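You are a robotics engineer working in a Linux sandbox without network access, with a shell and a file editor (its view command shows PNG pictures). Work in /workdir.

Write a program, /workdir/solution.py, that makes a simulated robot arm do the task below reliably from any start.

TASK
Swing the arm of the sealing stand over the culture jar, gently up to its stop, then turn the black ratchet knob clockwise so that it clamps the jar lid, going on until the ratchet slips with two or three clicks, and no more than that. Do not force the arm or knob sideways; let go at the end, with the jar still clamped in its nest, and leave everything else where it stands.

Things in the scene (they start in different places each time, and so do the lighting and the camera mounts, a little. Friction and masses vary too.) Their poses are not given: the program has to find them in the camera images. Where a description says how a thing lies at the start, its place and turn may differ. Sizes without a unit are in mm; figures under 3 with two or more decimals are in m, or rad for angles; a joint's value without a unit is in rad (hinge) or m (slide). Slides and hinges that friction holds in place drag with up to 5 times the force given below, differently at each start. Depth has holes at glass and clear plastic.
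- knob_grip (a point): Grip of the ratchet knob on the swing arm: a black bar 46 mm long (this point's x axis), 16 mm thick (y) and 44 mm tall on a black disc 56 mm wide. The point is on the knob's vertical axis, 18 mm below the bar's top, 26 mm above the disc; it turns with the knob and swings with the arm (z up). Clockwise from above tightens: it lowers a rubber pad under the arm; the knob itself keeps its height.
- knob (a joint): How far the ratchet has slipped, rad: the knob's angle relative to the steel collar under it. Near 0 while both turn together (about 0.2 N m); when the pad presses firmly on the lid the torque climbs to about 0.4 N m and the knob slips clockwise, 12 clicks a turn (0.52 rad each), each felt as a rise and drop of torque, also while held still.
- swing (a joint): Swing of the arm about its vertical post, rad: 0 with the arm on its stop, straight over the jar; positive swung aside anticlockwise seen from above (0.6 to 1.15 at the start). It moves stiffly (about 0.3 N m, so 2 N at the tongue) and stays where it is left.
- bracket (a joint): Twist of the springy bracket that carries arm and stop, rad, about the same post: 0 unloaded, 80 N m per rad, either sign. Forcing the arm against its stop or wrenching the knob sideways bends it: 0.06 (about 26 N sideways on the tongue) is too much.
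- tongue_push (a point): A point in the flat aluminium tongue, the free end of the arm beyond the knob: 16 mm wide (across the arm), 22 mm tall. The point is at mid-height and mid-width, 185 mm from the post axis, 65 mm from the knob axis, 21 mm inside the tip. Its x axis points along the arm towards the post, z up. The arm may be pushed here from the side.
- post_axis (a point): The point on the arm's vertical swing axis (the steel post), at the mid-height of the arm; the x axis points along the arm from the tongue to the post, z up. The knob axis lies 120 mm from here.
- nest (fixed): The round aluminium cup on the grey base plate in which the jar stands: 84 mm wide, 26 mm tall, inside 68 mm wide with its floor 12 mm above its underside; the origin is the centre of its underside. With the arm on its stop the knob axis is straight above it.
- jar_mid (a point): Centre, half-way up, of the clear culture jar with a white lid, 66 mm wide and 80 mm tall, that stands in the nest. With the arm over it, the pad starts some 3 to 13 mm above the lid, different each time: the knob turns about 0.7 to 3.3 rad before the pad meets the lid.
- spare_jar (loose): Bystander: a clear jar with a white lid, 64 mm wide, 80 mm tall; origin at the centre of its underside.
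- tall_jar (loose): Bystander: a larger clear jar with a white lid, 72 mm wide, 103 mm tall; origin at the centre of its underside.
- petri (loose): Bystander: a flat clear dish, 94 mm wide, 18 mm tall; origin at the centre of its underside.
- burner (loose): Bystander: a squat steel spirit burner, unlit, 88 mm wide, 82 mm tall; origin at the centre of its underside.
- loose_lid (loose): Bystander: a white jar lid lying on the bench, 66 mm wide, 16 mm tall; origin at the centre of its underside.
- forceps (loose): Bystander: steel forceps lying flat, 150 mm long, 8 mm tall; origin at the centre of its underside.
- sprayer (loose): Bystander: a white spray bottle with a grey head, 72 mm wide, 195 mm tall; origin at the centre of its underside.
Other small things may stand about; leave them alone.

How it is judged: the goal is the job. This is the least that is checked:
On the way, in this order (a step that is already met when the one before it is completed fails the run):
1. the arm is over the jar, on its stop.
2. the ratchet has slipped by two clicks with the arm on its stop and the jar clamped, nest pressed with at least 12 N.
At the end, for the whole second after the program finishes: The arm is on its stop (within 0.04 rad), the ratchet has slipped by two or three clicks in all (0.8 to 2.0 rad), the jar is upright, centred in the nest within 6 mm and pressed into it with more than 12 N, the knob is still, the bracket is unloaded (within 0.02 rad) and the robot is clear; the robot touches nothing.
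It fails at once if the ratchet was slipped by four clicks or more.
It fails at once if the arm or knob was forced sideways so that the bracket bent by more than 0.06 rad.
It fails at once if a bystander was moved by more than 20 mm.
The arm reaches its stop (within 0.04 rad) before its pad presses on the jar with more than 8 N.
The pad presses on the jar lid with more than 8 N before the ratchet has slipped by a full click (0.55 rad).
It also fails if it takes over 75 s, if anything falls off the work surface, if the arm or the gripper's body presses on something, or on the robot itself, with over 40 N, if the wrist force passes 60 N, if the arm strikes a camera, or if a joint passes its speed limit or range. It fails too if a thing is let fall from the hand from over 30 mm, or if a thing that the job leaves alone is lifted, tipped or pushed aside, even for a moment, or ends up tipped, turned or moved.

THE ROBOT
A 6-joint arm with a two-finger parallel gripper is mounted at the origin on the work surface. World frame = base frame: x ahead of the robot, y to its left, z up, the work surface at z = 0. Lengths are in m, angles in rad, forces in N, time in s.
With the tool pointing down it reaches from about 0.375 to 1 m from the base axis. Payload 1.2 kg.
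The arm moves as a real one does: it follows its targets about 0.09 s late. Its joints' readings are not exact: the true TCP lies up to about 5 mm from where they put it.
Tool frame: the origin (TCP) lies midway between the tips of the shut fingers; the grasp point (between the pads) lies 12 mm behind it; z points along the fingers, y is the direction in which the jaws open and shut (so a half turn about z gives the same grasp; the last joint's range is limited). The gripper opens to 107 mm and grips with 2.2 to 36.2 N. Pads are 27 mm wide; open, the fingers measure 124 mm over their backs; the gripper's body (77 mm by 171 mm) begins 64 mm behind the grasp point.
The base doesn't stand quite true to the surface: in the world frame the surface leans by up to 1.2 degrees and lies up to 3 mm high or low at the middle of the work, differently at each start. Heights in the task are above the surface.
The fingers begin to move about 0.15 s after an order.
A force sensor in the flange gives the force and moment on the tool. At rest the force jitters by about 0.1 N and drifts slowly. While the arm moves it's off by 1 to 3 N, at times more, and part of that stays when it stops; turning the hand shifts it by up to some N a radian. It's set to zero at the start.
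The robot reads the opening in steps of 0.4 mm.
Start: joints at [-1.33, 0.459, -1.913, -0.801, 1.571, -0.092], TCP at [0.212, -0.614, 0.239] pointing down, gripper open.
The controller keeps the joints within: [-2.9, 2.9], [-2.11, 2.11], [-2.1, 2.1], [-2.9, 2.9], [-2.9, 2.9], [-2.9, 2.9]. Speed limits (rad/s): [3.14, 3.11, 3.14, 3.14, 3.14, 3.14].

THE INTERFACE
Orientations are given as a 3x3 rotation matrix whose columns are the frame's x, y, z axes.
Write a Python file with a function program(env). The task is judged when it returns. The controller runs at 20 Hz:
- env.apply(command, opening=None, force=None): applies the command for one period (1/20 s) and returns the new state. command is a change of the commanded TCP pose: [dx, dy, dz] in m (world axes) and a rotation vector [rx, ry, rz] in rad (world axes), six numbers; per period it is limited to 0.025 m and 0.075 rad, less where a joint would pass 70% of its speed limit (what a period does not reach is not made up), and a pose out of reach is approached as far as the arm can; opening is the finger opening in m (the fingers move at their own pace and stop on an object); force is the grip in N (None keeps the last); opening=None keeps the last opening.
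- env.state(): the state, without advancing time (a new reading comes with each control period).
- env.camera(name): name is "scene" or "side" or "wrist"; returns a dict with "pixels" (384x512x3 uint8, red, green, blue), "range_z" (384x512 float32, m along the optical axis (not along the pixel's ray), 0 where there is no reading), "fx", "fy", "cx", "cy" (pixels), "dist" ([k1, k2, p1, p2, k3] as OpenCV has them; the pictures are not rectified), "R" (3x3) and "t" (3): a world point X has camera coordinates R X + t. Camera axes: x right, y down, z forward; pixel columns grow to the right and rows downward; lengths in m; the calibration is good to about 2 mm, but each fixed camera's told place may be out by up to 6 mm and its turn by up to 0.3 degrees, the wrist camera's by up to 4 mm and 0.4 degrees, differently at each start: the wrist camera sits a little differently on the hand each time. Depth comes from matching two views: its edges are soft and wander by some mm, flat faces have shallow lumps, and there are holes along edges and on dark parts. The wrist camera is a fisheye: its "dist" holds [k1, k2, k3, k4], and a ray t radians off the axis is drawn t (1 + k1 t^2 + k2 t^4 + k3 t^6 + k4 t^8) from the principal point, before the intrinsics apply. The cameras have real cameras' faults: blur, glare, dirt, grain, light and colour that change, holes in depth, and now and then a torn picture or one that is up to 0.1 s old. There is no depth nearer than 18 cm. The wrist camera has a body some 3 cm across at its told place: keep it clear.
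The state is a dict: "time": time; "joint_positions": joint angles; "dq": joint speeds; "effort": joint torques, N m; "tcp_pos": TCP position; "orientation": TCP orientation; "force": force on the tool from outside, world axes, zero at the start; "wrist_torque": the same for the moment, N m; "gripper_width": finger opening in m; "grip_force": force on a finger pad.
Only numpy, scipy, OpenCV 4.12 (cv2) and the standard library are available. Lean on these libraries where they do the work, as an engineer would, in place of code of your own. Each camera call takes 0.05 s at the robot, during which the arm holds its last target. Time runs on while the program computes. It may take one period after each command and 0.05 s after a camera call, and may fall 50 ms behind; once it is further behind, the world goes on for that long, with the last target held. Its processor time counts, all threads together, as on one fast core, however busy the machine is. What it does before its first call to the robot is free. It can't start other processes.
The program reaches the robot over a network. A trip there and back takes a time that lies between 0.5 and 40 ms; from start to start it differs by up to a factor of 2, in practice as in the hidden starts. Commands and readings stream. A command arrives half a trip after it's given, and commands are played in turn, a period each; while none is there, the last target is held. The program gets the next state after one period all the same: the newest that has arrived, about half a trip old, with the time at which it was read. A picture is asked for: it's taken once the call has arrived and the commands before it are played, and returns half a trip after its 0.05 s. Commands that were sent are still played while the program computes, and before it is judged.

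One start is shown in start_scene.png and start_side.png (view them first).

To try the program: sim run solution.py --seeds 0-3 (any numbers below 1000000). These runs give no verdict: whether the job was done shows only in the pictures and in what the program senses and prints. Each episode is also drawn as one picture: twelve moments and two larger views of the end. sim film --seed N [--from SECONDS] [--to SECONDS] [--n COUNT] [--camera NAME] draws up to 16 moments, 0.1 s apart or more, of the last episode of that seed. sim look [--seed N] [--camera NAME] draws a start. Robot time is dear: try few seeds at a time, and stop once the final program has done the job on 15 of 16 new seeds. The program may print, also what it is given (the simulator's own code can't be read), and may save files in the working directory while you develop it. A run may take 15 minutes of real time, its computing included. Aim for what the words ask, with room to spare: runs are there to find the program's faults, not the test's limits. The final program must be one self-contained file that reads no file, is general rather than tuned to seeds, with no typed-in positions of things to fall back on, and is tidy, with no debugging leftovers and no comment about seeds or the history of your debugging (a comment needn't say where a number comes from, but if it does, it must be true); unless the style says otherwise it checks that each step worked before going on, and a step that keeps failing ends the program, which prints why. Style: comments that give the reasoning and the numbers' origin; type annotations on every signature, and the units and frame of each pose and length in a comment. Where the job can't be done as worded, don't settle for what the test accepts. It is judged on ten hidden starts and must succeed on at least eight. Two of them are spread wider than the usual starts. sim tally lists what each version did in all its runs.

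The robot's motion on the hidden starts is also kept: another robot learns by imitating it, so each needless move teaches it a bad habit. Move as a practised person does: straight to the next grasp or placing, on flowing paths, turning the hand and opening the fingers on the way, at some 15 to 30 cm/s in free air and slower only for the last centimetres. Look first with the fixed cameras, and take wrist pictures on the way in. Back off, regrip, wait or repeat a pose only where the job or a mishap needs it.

View /workdir/start_scene.png

View /workdir/start_side.png

```bash
cd /workdir; ls -la; sim --help; sim run --help; sim look --help; sim film --help; nproc; python3 -c "import cv2,scipy,numpy;print(cv2.__version__,scipy.__version__,numpy.__version__)"; python3 -c "import matplotlib"
```

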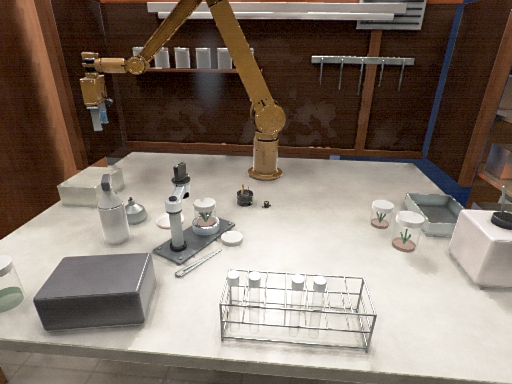

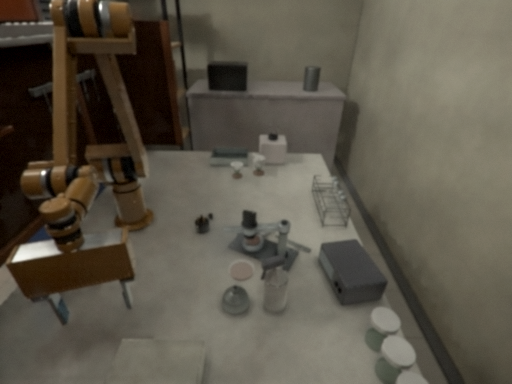

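```text
total 560
drwxr-xr-x  3 agent agent   4096 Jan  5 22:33 .
drwxr-xr-x 23 root  root    4096 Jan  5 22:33 ..
drwxr-xr-x  2 agent agent   4096 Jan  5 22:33 pics
-rw-r--r--  1 agent agent 317450 Jan  1  1970 start_scene.png
-rw-r--r--  1 agent agent 240510 Jan  1  1970 start_side.png
usage: sim [-h] {run,look,film,tally} ...

positional arguments:
  {run,look,film,tally}

options:
  -h, --help            show this help message and exit
usage: sim run [-h] [--seeds SEEDS] [--film] program

positional arguments:
  program

options:
  -h, --help     show this help message and exit
  --seeds SEEDS
  --film
usage: sim look [-h] [--seed SEED] [--camera CAMERA]

options:
  -h, --help       show this help message and exit
  --seed SEED
  --camera CAMERA
usage: sim film [-h] [--seed SEED] [--from START] [--to STOP] [--n N]
                [--camera CAMERA]

options:
  -h, --help       show this help message and exit
  --seed SEED
  --from START
  --to STOP
  --n N
  --camera CAMERA
4
4.12.0 1.16.1 2.3.5
Traceback (most recent call last):
  File "<string>", line 1, in <module>
    import matplotlib
ModuleNotFoundError: No module named 'matplotlib'
```

```bash
cd /workdir; mkdir -p data; cat > cap.py <<'E'
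import numpy as np, pickle, os, time
def program(env):
    d={'state':env.state()}
    for n in ('scene','side','wrist'):
        d[n]=[env.camera(n) for _ in range(2)]
    k=len([f for f in os.listdir('/workdir/data') if f.startswith('cap')])
    pickle.dump(d,open(f'/workdir/data/cap{k}.pkl','wb'))
    print(k,d['state'])
    for n in ('scene','side','wrist'):
        c=d[n][0]; print(n,{a:np.round(c[a],3).tolist() for a in c if a not in('pixels','range_z')}, -c['R'].T@c['t'])
E
time sim run cap.py --seeds 0; ls data pics
```

```text
seed 0: ran (1.64 s)
  peaks (forces smoothed over 0.04 s; joint_speed as a share of its limit): {'wrist_N': 0.02, 'joint_speed': 0.0}
  printed:
    0 {'time': 0.0, 'joint_positions': array([-1.33041387,  0.45910897, -1.91290239, -0.80003306,  1.57080487,
           -0.0924391 ]), 'dq': array([ 0.00018665, -0.00035361, -0.00065995,  0.00015531, -0.00064482,
           -0.00017578]), 'effort': array([-7.56699155e-02, -2.06761144e+01,  9.05559164e+00, -1.96927660e+00,
           -5.59806260e-03,  2.31128244e-03]), 'tcp_pos': array([ 0.2122924 , -0.6142058 ,  0.23802055]), 'orientation': array([[ 3.26710879e-01, -9.45124292e-01, -2.73102490e-04],
           [-9.45123600e-01, -3.26710972e-01,  1.15001566e-03],
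           [-1.17613331e-03, -1.17607017e-04, -9.99999301e-01]]), 'force': array([0., 0., 0.]), 'wrist_torque': array([-3.56565550e-05, -5.01699120e-04,  3.03483015e-04]), 'grip_force': 0.0, 'gripper_width': 0.106743}
    scene {'fx': 313.576, 'fy': 313.208, 'cx': 259.348, 'cy': 194.332, 'dist': [-0.053, 0.058, 0.0, 0.0, -0.019], 'R': [[-0.093, 0.996, 0.018], [0.451, 0.058, -0.891], [-0.888, -0.075, -0.454]], 't': [0.034, -0.107, 1.422]} [1.3142099  0.0783408  0.54982607]
    side {'fx': 280.064, 'fy': 280.064, 'cx': 254.54, 'cy': 192.076, 'dist': [0.0, 0.0, 0.0, 0.0, 0.0], 'R': [[1.0, 0.016, 0.007], [0.015, -0.533, -0.846], [-0.01, 0.846, -0.534]], 't': [-0.511, 0.107, 1.219]} [ 0.52125118 -0.96612734  0.74481353]
    wrist {'fx': 239.181, 'fy': 239.258, 'cx': 255.849, 'cy': 185.894, 'dist': [-0.022, -0.001, 0.0, -0.001], 'R': [[-0.945, -0.328, -0.002], [-0.317, 0.911, 0.263], [-0.084, 0.249, -0.965]], 't': [0.002, 0.594, 0.571]} [ 0.23842684 -0.68267669  0.39516924]
1 run
data:
cap0.pkl

pics:

real	0m3.537s
user	0m0.026s
sys	0m0.000s
```

```bash
cd /workdir; sed -i '/print(k,d/d' cap.py; sim run cap.py --seeds 1-15 | grep -v peaks | cut -c1-400 | awk '{print $1,$2,$3,$4, $(NF-2),$(NF-1),$NF}' | head -60; ls data pics; sim look --seed 0; sim tally
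```

```text
seed 1: ran (1.67 ran (1.67 s)
data:
cap0.pkl
cap1.pkl
cap10.pkl
cap11.pkl
cap12.pkl
cap13.pkl
cap14.pkl
cap15.pkl
cap2.pkl
cap3.pkl
cap4.pkl
cap5.pkl
cap6.pkl
cap7.pkl
cap8.pkl
cap9.pkl

pics:
picture: /workdir/pics/look_1.png
version 1, cap.py: 1 runs, on seeds 0; peak wrist force 0 N, highest fall 0 mm, largest shift of a thing to be left alone 0 mm
version 2, cap.py: 15 runs, on seeds 1-15; peak wrist force 0 N, highest fall 0 mm, largest shift of a thing to be left alone 0 mm
The program as it stands hasn't run.
awk: cmd. line:1: (FILENAME=- FNR=2) fatal: attempt to access field -1
```

```bash
cd /workdir; ls -lat --time-style=full-iso data; cat > mont.py <<'E'
import pickle,numpy as np,cv2
D=[pickle.load(open(f'data/cap{k}.pkl','rb')) for k in range(16)]
for n in('scene','side'):
    ims=[d[n][0]['pixels'][...,::-1] for d in D]
    cv2.imwrite(f'pics/m_{n}.png',np.vstack([np.hstack(ims[i*4:i*4+4]) for i in range(4)]))
for d in D:
    print([np.round(-d[n][0]['R'].T@d[n][0]['t'],3) for n in('scene','side','wrist')],[round(d[n][0]['fx']) for n in('scene','side','wrist')])
E
python3 mont.py
```

View /workdir/pics/m_scene.png

View /workdir/pics/m_side.png

```text
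total 129096
-rw-r--r-- 1 agent agent 8260717 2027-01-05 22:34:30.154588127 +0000 cap15.pkl
drwxr-xr-x 2 agent agent    4096 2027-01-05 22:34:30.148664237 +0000 .
-rw-r--r-- 1 agent agent 8260717 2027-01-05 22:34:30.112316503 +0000 cap14.pkl
-rw-r--r-- 1 agent agent 8260717 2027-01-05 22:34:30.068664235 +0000 cap13.pkl
-rw-r--r-- 1 agent agent 8260717 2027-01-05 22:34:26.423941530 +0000 cap12.pkl
-rw-r--r-- 1 agent agent 8260717 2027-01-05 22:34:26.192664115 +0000 cap11.pkl
-rw-r--r-- 1 agent agent 8260717 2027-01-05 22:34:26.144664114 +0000 cap10.pkl
-rw-r--r-- 1 agent agent 8260717 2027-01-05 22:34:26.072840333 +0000 cap9.pkl
-rw-r--r-- 1 agent agent 8260717 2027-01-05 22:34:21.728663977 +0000 cap8.pkl
-rw-r--r-- 1 agent agent 8260717 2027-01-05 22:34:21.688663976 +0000 cap7.pkl
-rw-r--r-- 1 agent agent 8260717 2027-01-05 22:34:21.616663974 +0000 cap6.pkl
-rw-r--r-- 1 agent agent 8260717 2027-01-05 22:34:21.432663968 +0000 cap5.pkl
-rw-r--r-- 1 agent agent 8260717 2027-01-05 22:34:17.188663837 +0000 cap4.pkl
-rw-r--r-- 1 agent agent 8260717 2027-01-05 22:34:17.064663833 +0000 cap3.pkl
-rw-r--r-- 1 agent agent 8260717 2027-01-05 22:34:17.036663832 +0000 cap2.pkl
-rw-r--r-- 1 agent agent 8260717 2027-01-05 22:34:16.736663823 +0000 cap1.pkl
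drwxr-xr-x 4 agent agent    4096 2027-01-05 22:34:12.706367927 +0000 ..
-rw-r--r-- 1 agent agent 8260717 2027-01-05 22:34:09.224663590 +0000 cap0.pkl
[array([1.314, 0.078, 0.55 ]), array([ 0.521, -0.966,  0.745]), array([ 0.238, -0.683,  0.395])] [314, 280, 239]
[array([1.331, 0.083, 0.536]), array([ 0.514, -0.95 ,  0.775]), array([ 0.238, -0.682,  0.395])] [314, 280, 239]
[array([1.336, 0.102, 0.526]), array([ 0.545, -0.968,  0.788]), array([ 0.238, -0.683,  0.395])] [314, 280, 239]
[array([1.322, 0.072, 0.548]), array([ 0.486, -0.938,  0.746]), array([ 0.238, -0.682,  0.395])] [314, 280, 239]
[array([1.325, 0.064, 0.494]), array([ 0.533, -0.943,  0.768]), array([ 0.238, -0.683,  0.396])] [314, 280, 239]
[array([1.321, 0.063, 0.532]), array([ 0.504, -0.96 ,  0.755]), array([ 0.238, -0.683,  0.395])] [314, 280, 239]
[array([1.323, 0.077, 0.53 ]), array([ 0.532, -0.96 ,  0.765]), array([ 0.238, -0.682,  0.395])] [314, 280, 239]
[array([1.303, 0.059, 0.517]), array([ 0.495, -0.974,  0.759]), array([ 0.238, -0.682,  0.395])] [314, 280, 239]
[array([1.351, 0.085, 0.501]), array([ 0.541, -0.955,  0.793]), array([ 0.238, -0.682,  0.395])] [314, 280, 239]
[array([1.324, 0.085, 0.522]), array([ 0.549, -0.945,  0.786]), array([ 0.238, -0.682,  0.395])] [314, 280, 239]
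[array([1.313, 0.095, 0.553]), array([ 0.494, -0.931,  0.796]), array([ 0.238, -0.683,  0.395])] [314, 280, 239]
[array([1.328, 0.095, 0.507]), array([ 0.545, -0.936,  0.781]), array([ 0.238, -0.683,  0.395])] [314, 280, 239]
[array([1.305, 0.104, 0.535]), array([ 0.522, -0.955,  0.799]), array([ 0.238, -0.683,  0.395])] [314, 280, 239]
[array([1.344, 0.083, 0.527]), array([ 0.517, -0.956,  0.778]), array([ 0.238, -0.683,  0.395])] [314, 280, 239]
[array([1.314, 0.052, 0.519]), array([ 0.513, -0.958,  0.766]), array([ 0.238, -0.682,  0.395])] [314, 280, 239]
[array([1.328, 0.078, 0.533]), array([ 0.505, -0.955,  0.778]), array([ 0.238, -0.682,  0.395])] [314, 280, 239]
```

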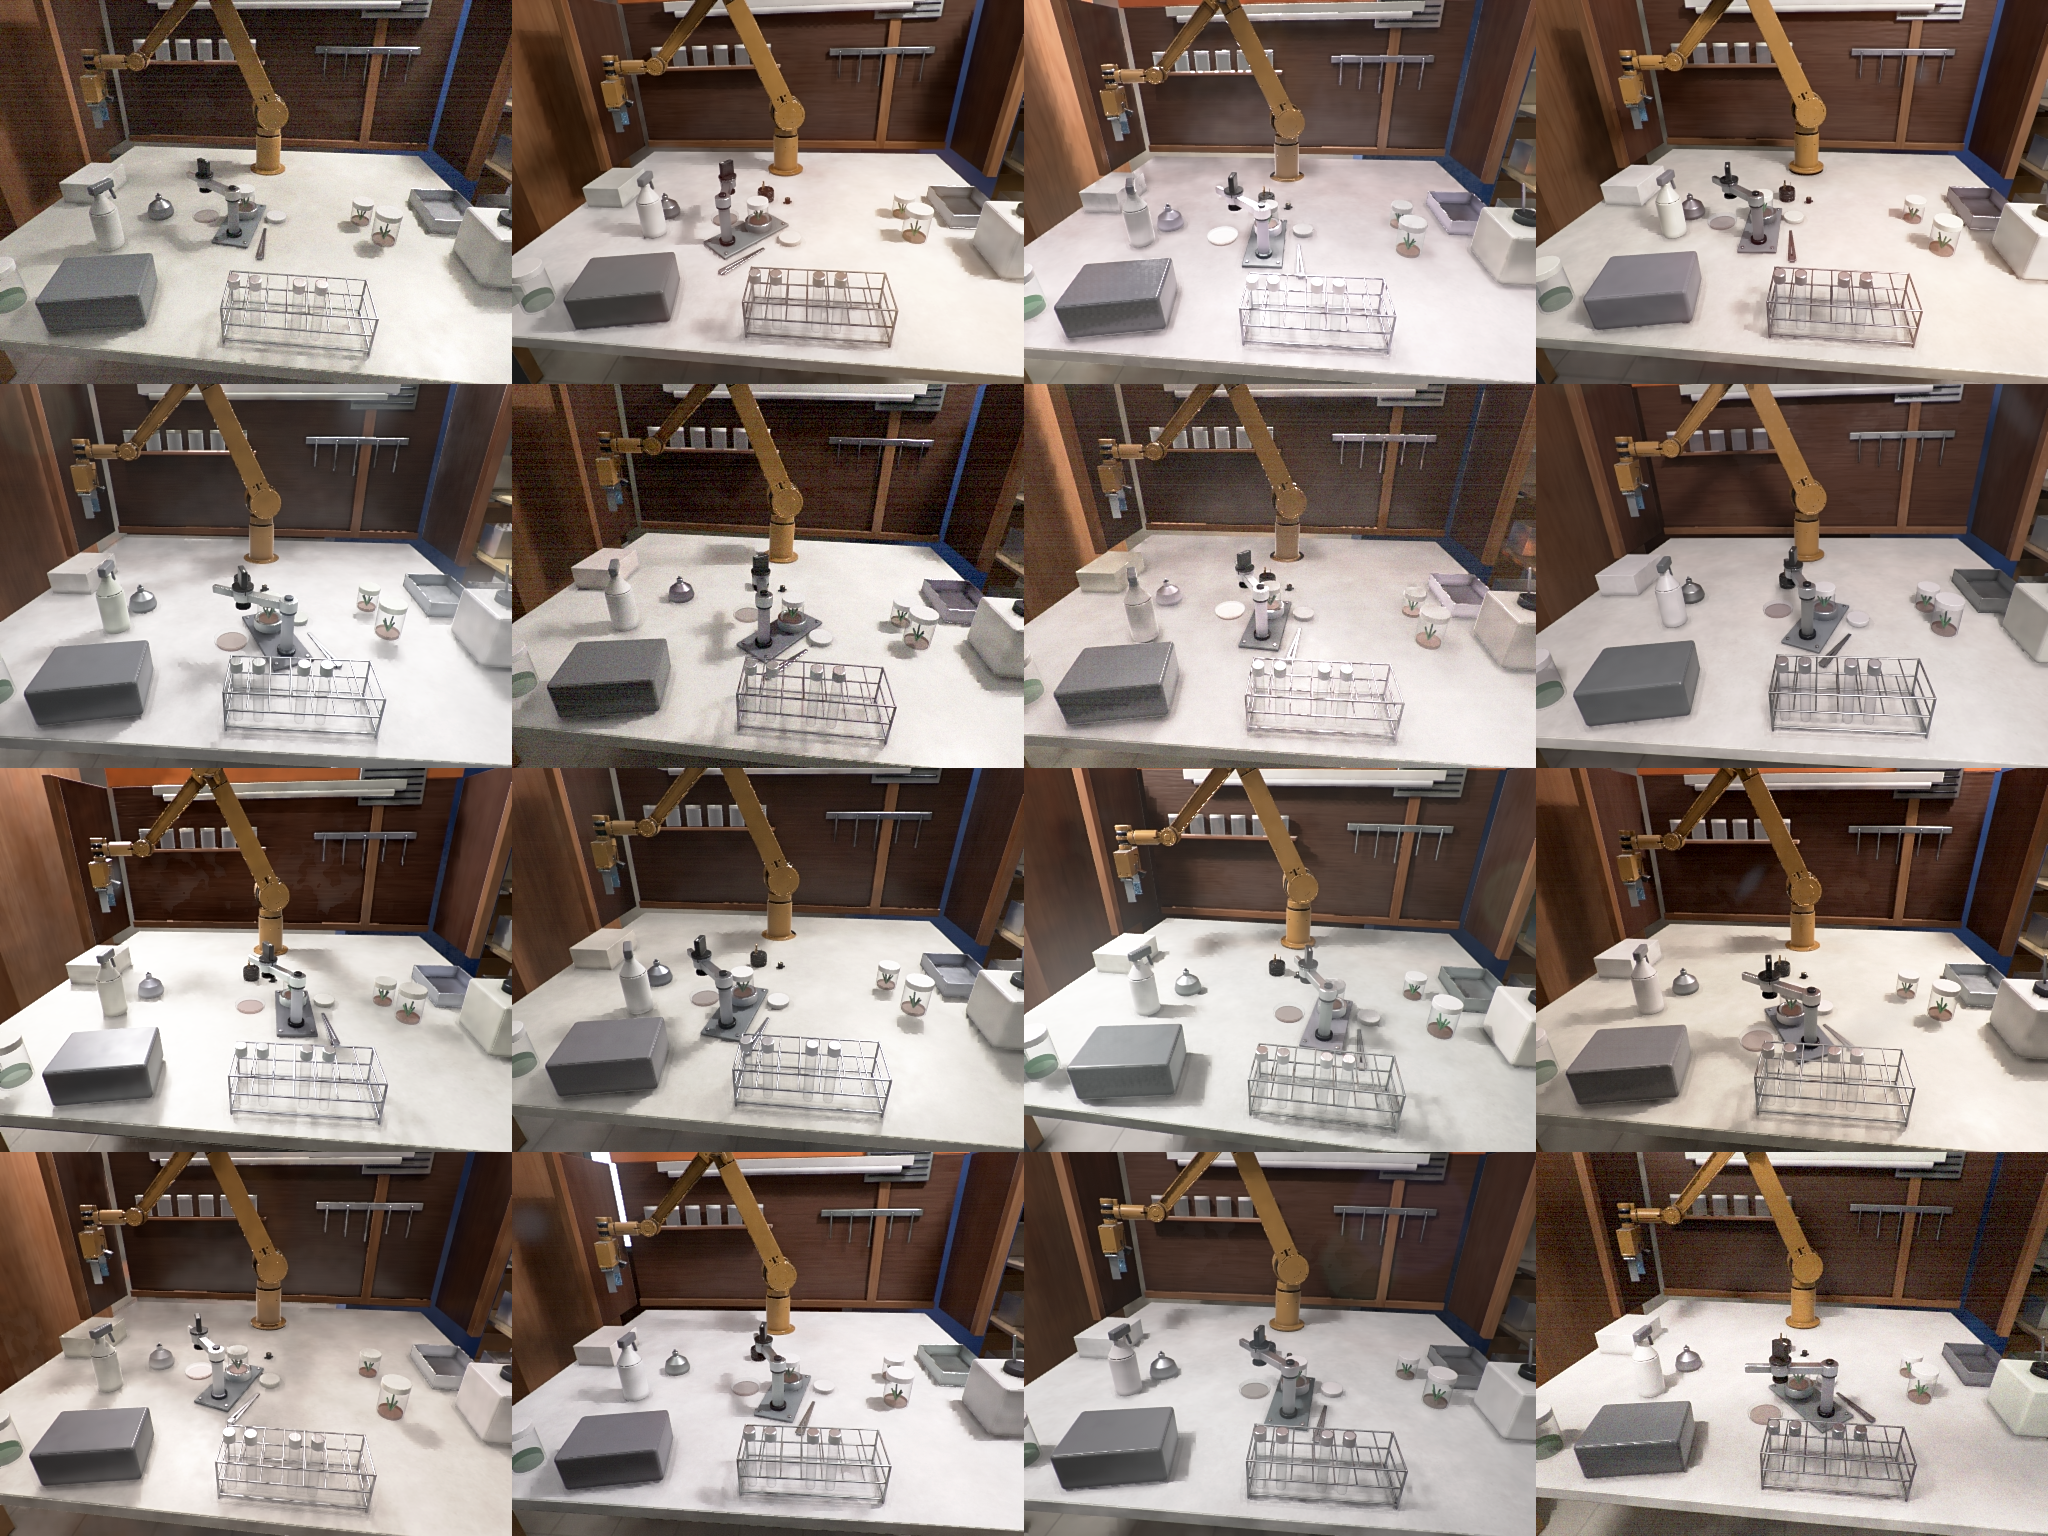

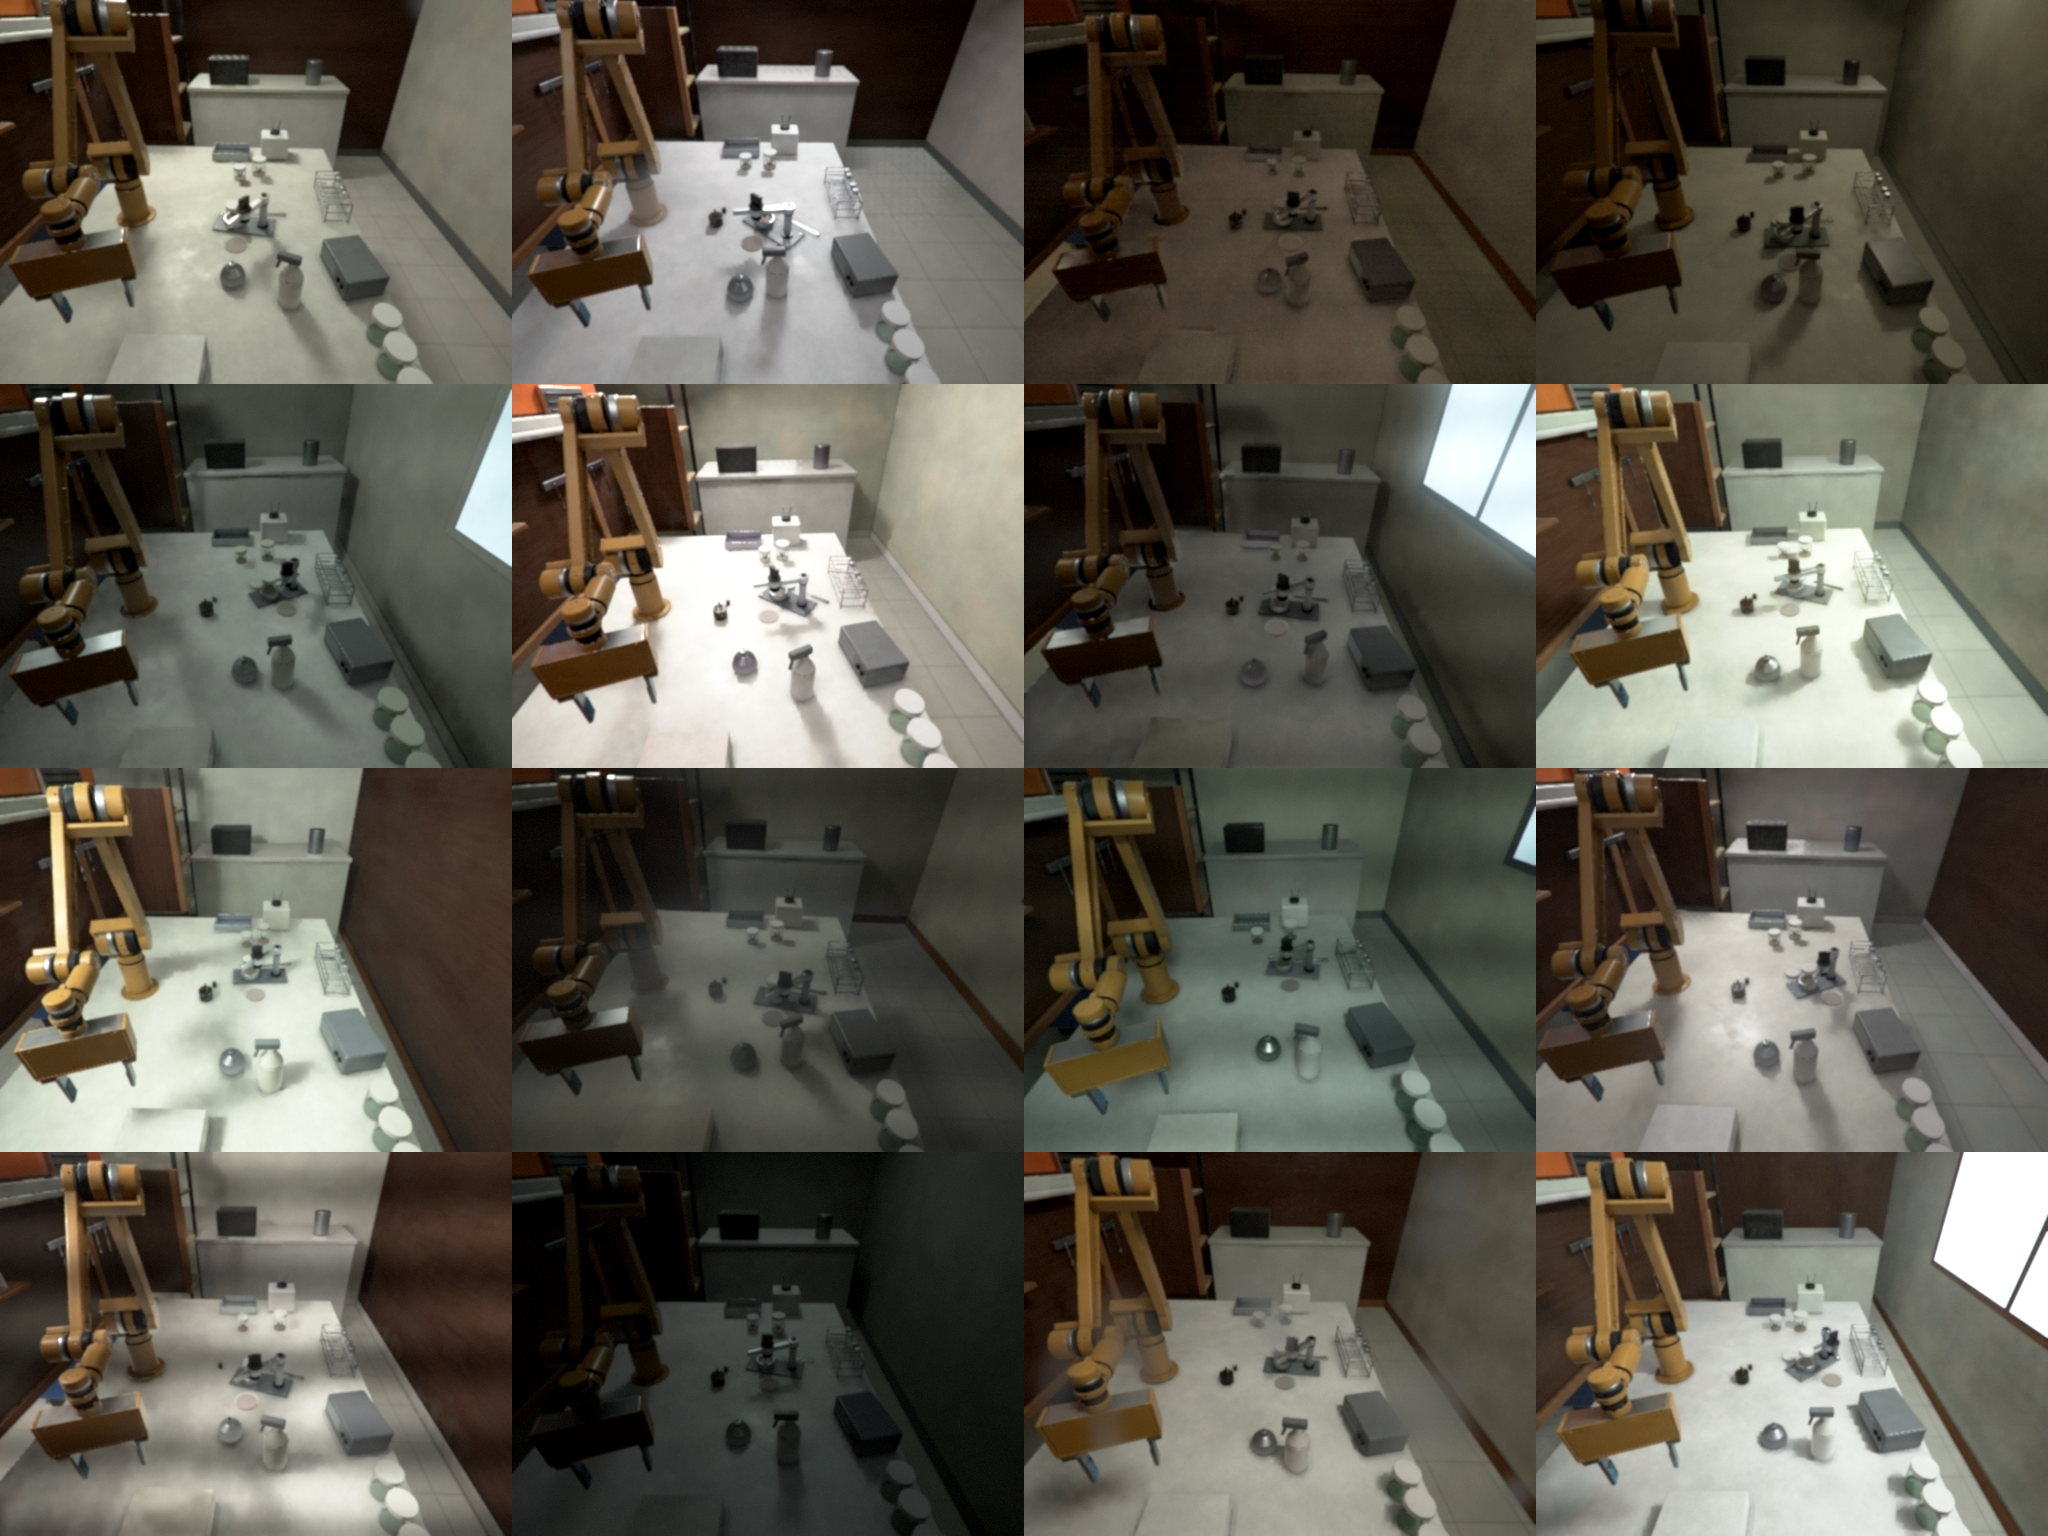

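```bash
cd /workdir; cat > util.py <<'E'
import pickle,numpy as np,cv2
def rays(c):
    K=np.array([[c['fx'],0,c['cx']],[0,c['fy'],c['cy']],[0,0,1]])
    u,v=np.meshgrid(np.arange(512.),np.arange(384.))
    p=np.stack([u,v],-1).reshape(-1,1,2)
    d=np.array(c['dist'],float)
    n=(cv2.fisheye.undistortPoints(p,K,d) if len(d)==4 else cv2.undistortPoints(p,K,d)).reshape(384,512,2)
    return np.dstack([n,np.ones((384,512))])
def cloud(c):
    return (rays(c)*c['range_z'][...,None]-c['t'])@c['R'], c['range_z']>0
def plane(P):
    Q=P[(abs(P[:,2])<.03)&(P[:,0]>.2)&(P[:,0]<.9)&(abs(P[:,1])<.5)]
    A=np.c_[Q[:,:2],np.ones(len(Q))];m=np.ones(len(Q),bool)
    for t in(.015,.008,.005,.004):
        k=np.linalg.lstsq(A[m],Q[m,2],rcond=None)[0];m=abs(A@k-Q[:,2])<t
    return k
E
cat > hm.py <<'E'
from util import *
rows=[]
for k in [0,1,4,5,13,15]:
    d=pickle.load(open(f'data/cap{k}.pkl','rb'));r=[]
    for n in('scene','side'):
        c=d[n][0];P,ok=cloud(c);pl=plane(P[ok]);print(k,n,pl.round(4), (pl@[.6,0,1]).round(4))
        H=P[...,2]-(P[...,:2]@pl[:2]+pl[2])
        col=cv2.applyColorMap(np.clip(H/.22*255,0,255).astype('u1'),cv2.COLORMAP_TURBO);col[~ok]=0
        if n=='scene':
            r.append(cv2.resize(c['pixels'][140:290,170:330,::-1],(320,300),interpolation=cv2.INTER_CUBIC))
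            r.append(cv2.resize(col[140:290,170:330],(320,300),interpolation=0))
        else: r.append(cv2.resize(col[140:290,170:330],(320,300),interpolation=0))
        im=np.zeros((300,300,3),'u1');o=np.argsort(H[ok]);Q=P[ok][o];cc=col[ok][o]
        i=((Q[:,0]-.4)/.0015).astype(int);j=((Q[:,1]+.25)/.0015).astype(int);m=(i>=0)&(i<299)&(j>=0)&(j<299)
        for a in(0,1):
            for b in (0,1): im[i[m]+a,j[m]+b]=cc[m]
        r.append(im)
    rows.append(np.hstack(r))
cv2.imwrite('pics/hm.png',np.vstack(rows))
E
python3 hm.py
```

View /workdir/pics/hm.png

```text
0 scene [-0.0043  0.0146  0.0107] 0.0081
0 side [-0.0052  0.0141  0.0052] 0.0021
1 scene [ 0.0036  0.0194 -0.0067] -0.0045
1 side [ 0.0089  0.0163 -0.0052] 0.0002
4 scene [-0.0157  0.0017  0.0022] -0.0072
4 side [-0.0185 -0.0018  0.0061] -0.0051
5 scene [-0.003   0.0154  0.0017] -0.0001
5 side [0.0005 0.0198 0.0023] 0.0026
13 scene [-0.009   0.0044  0.0022] -0.0032
13 side [-0.0162  0.0074  0.0109] 0.0012
15 scene [ 0.0096 -0.0033 -0.0066] -0.0009
15 side [ 0.0102 -0.0088 -0.0075] -0.0013
```

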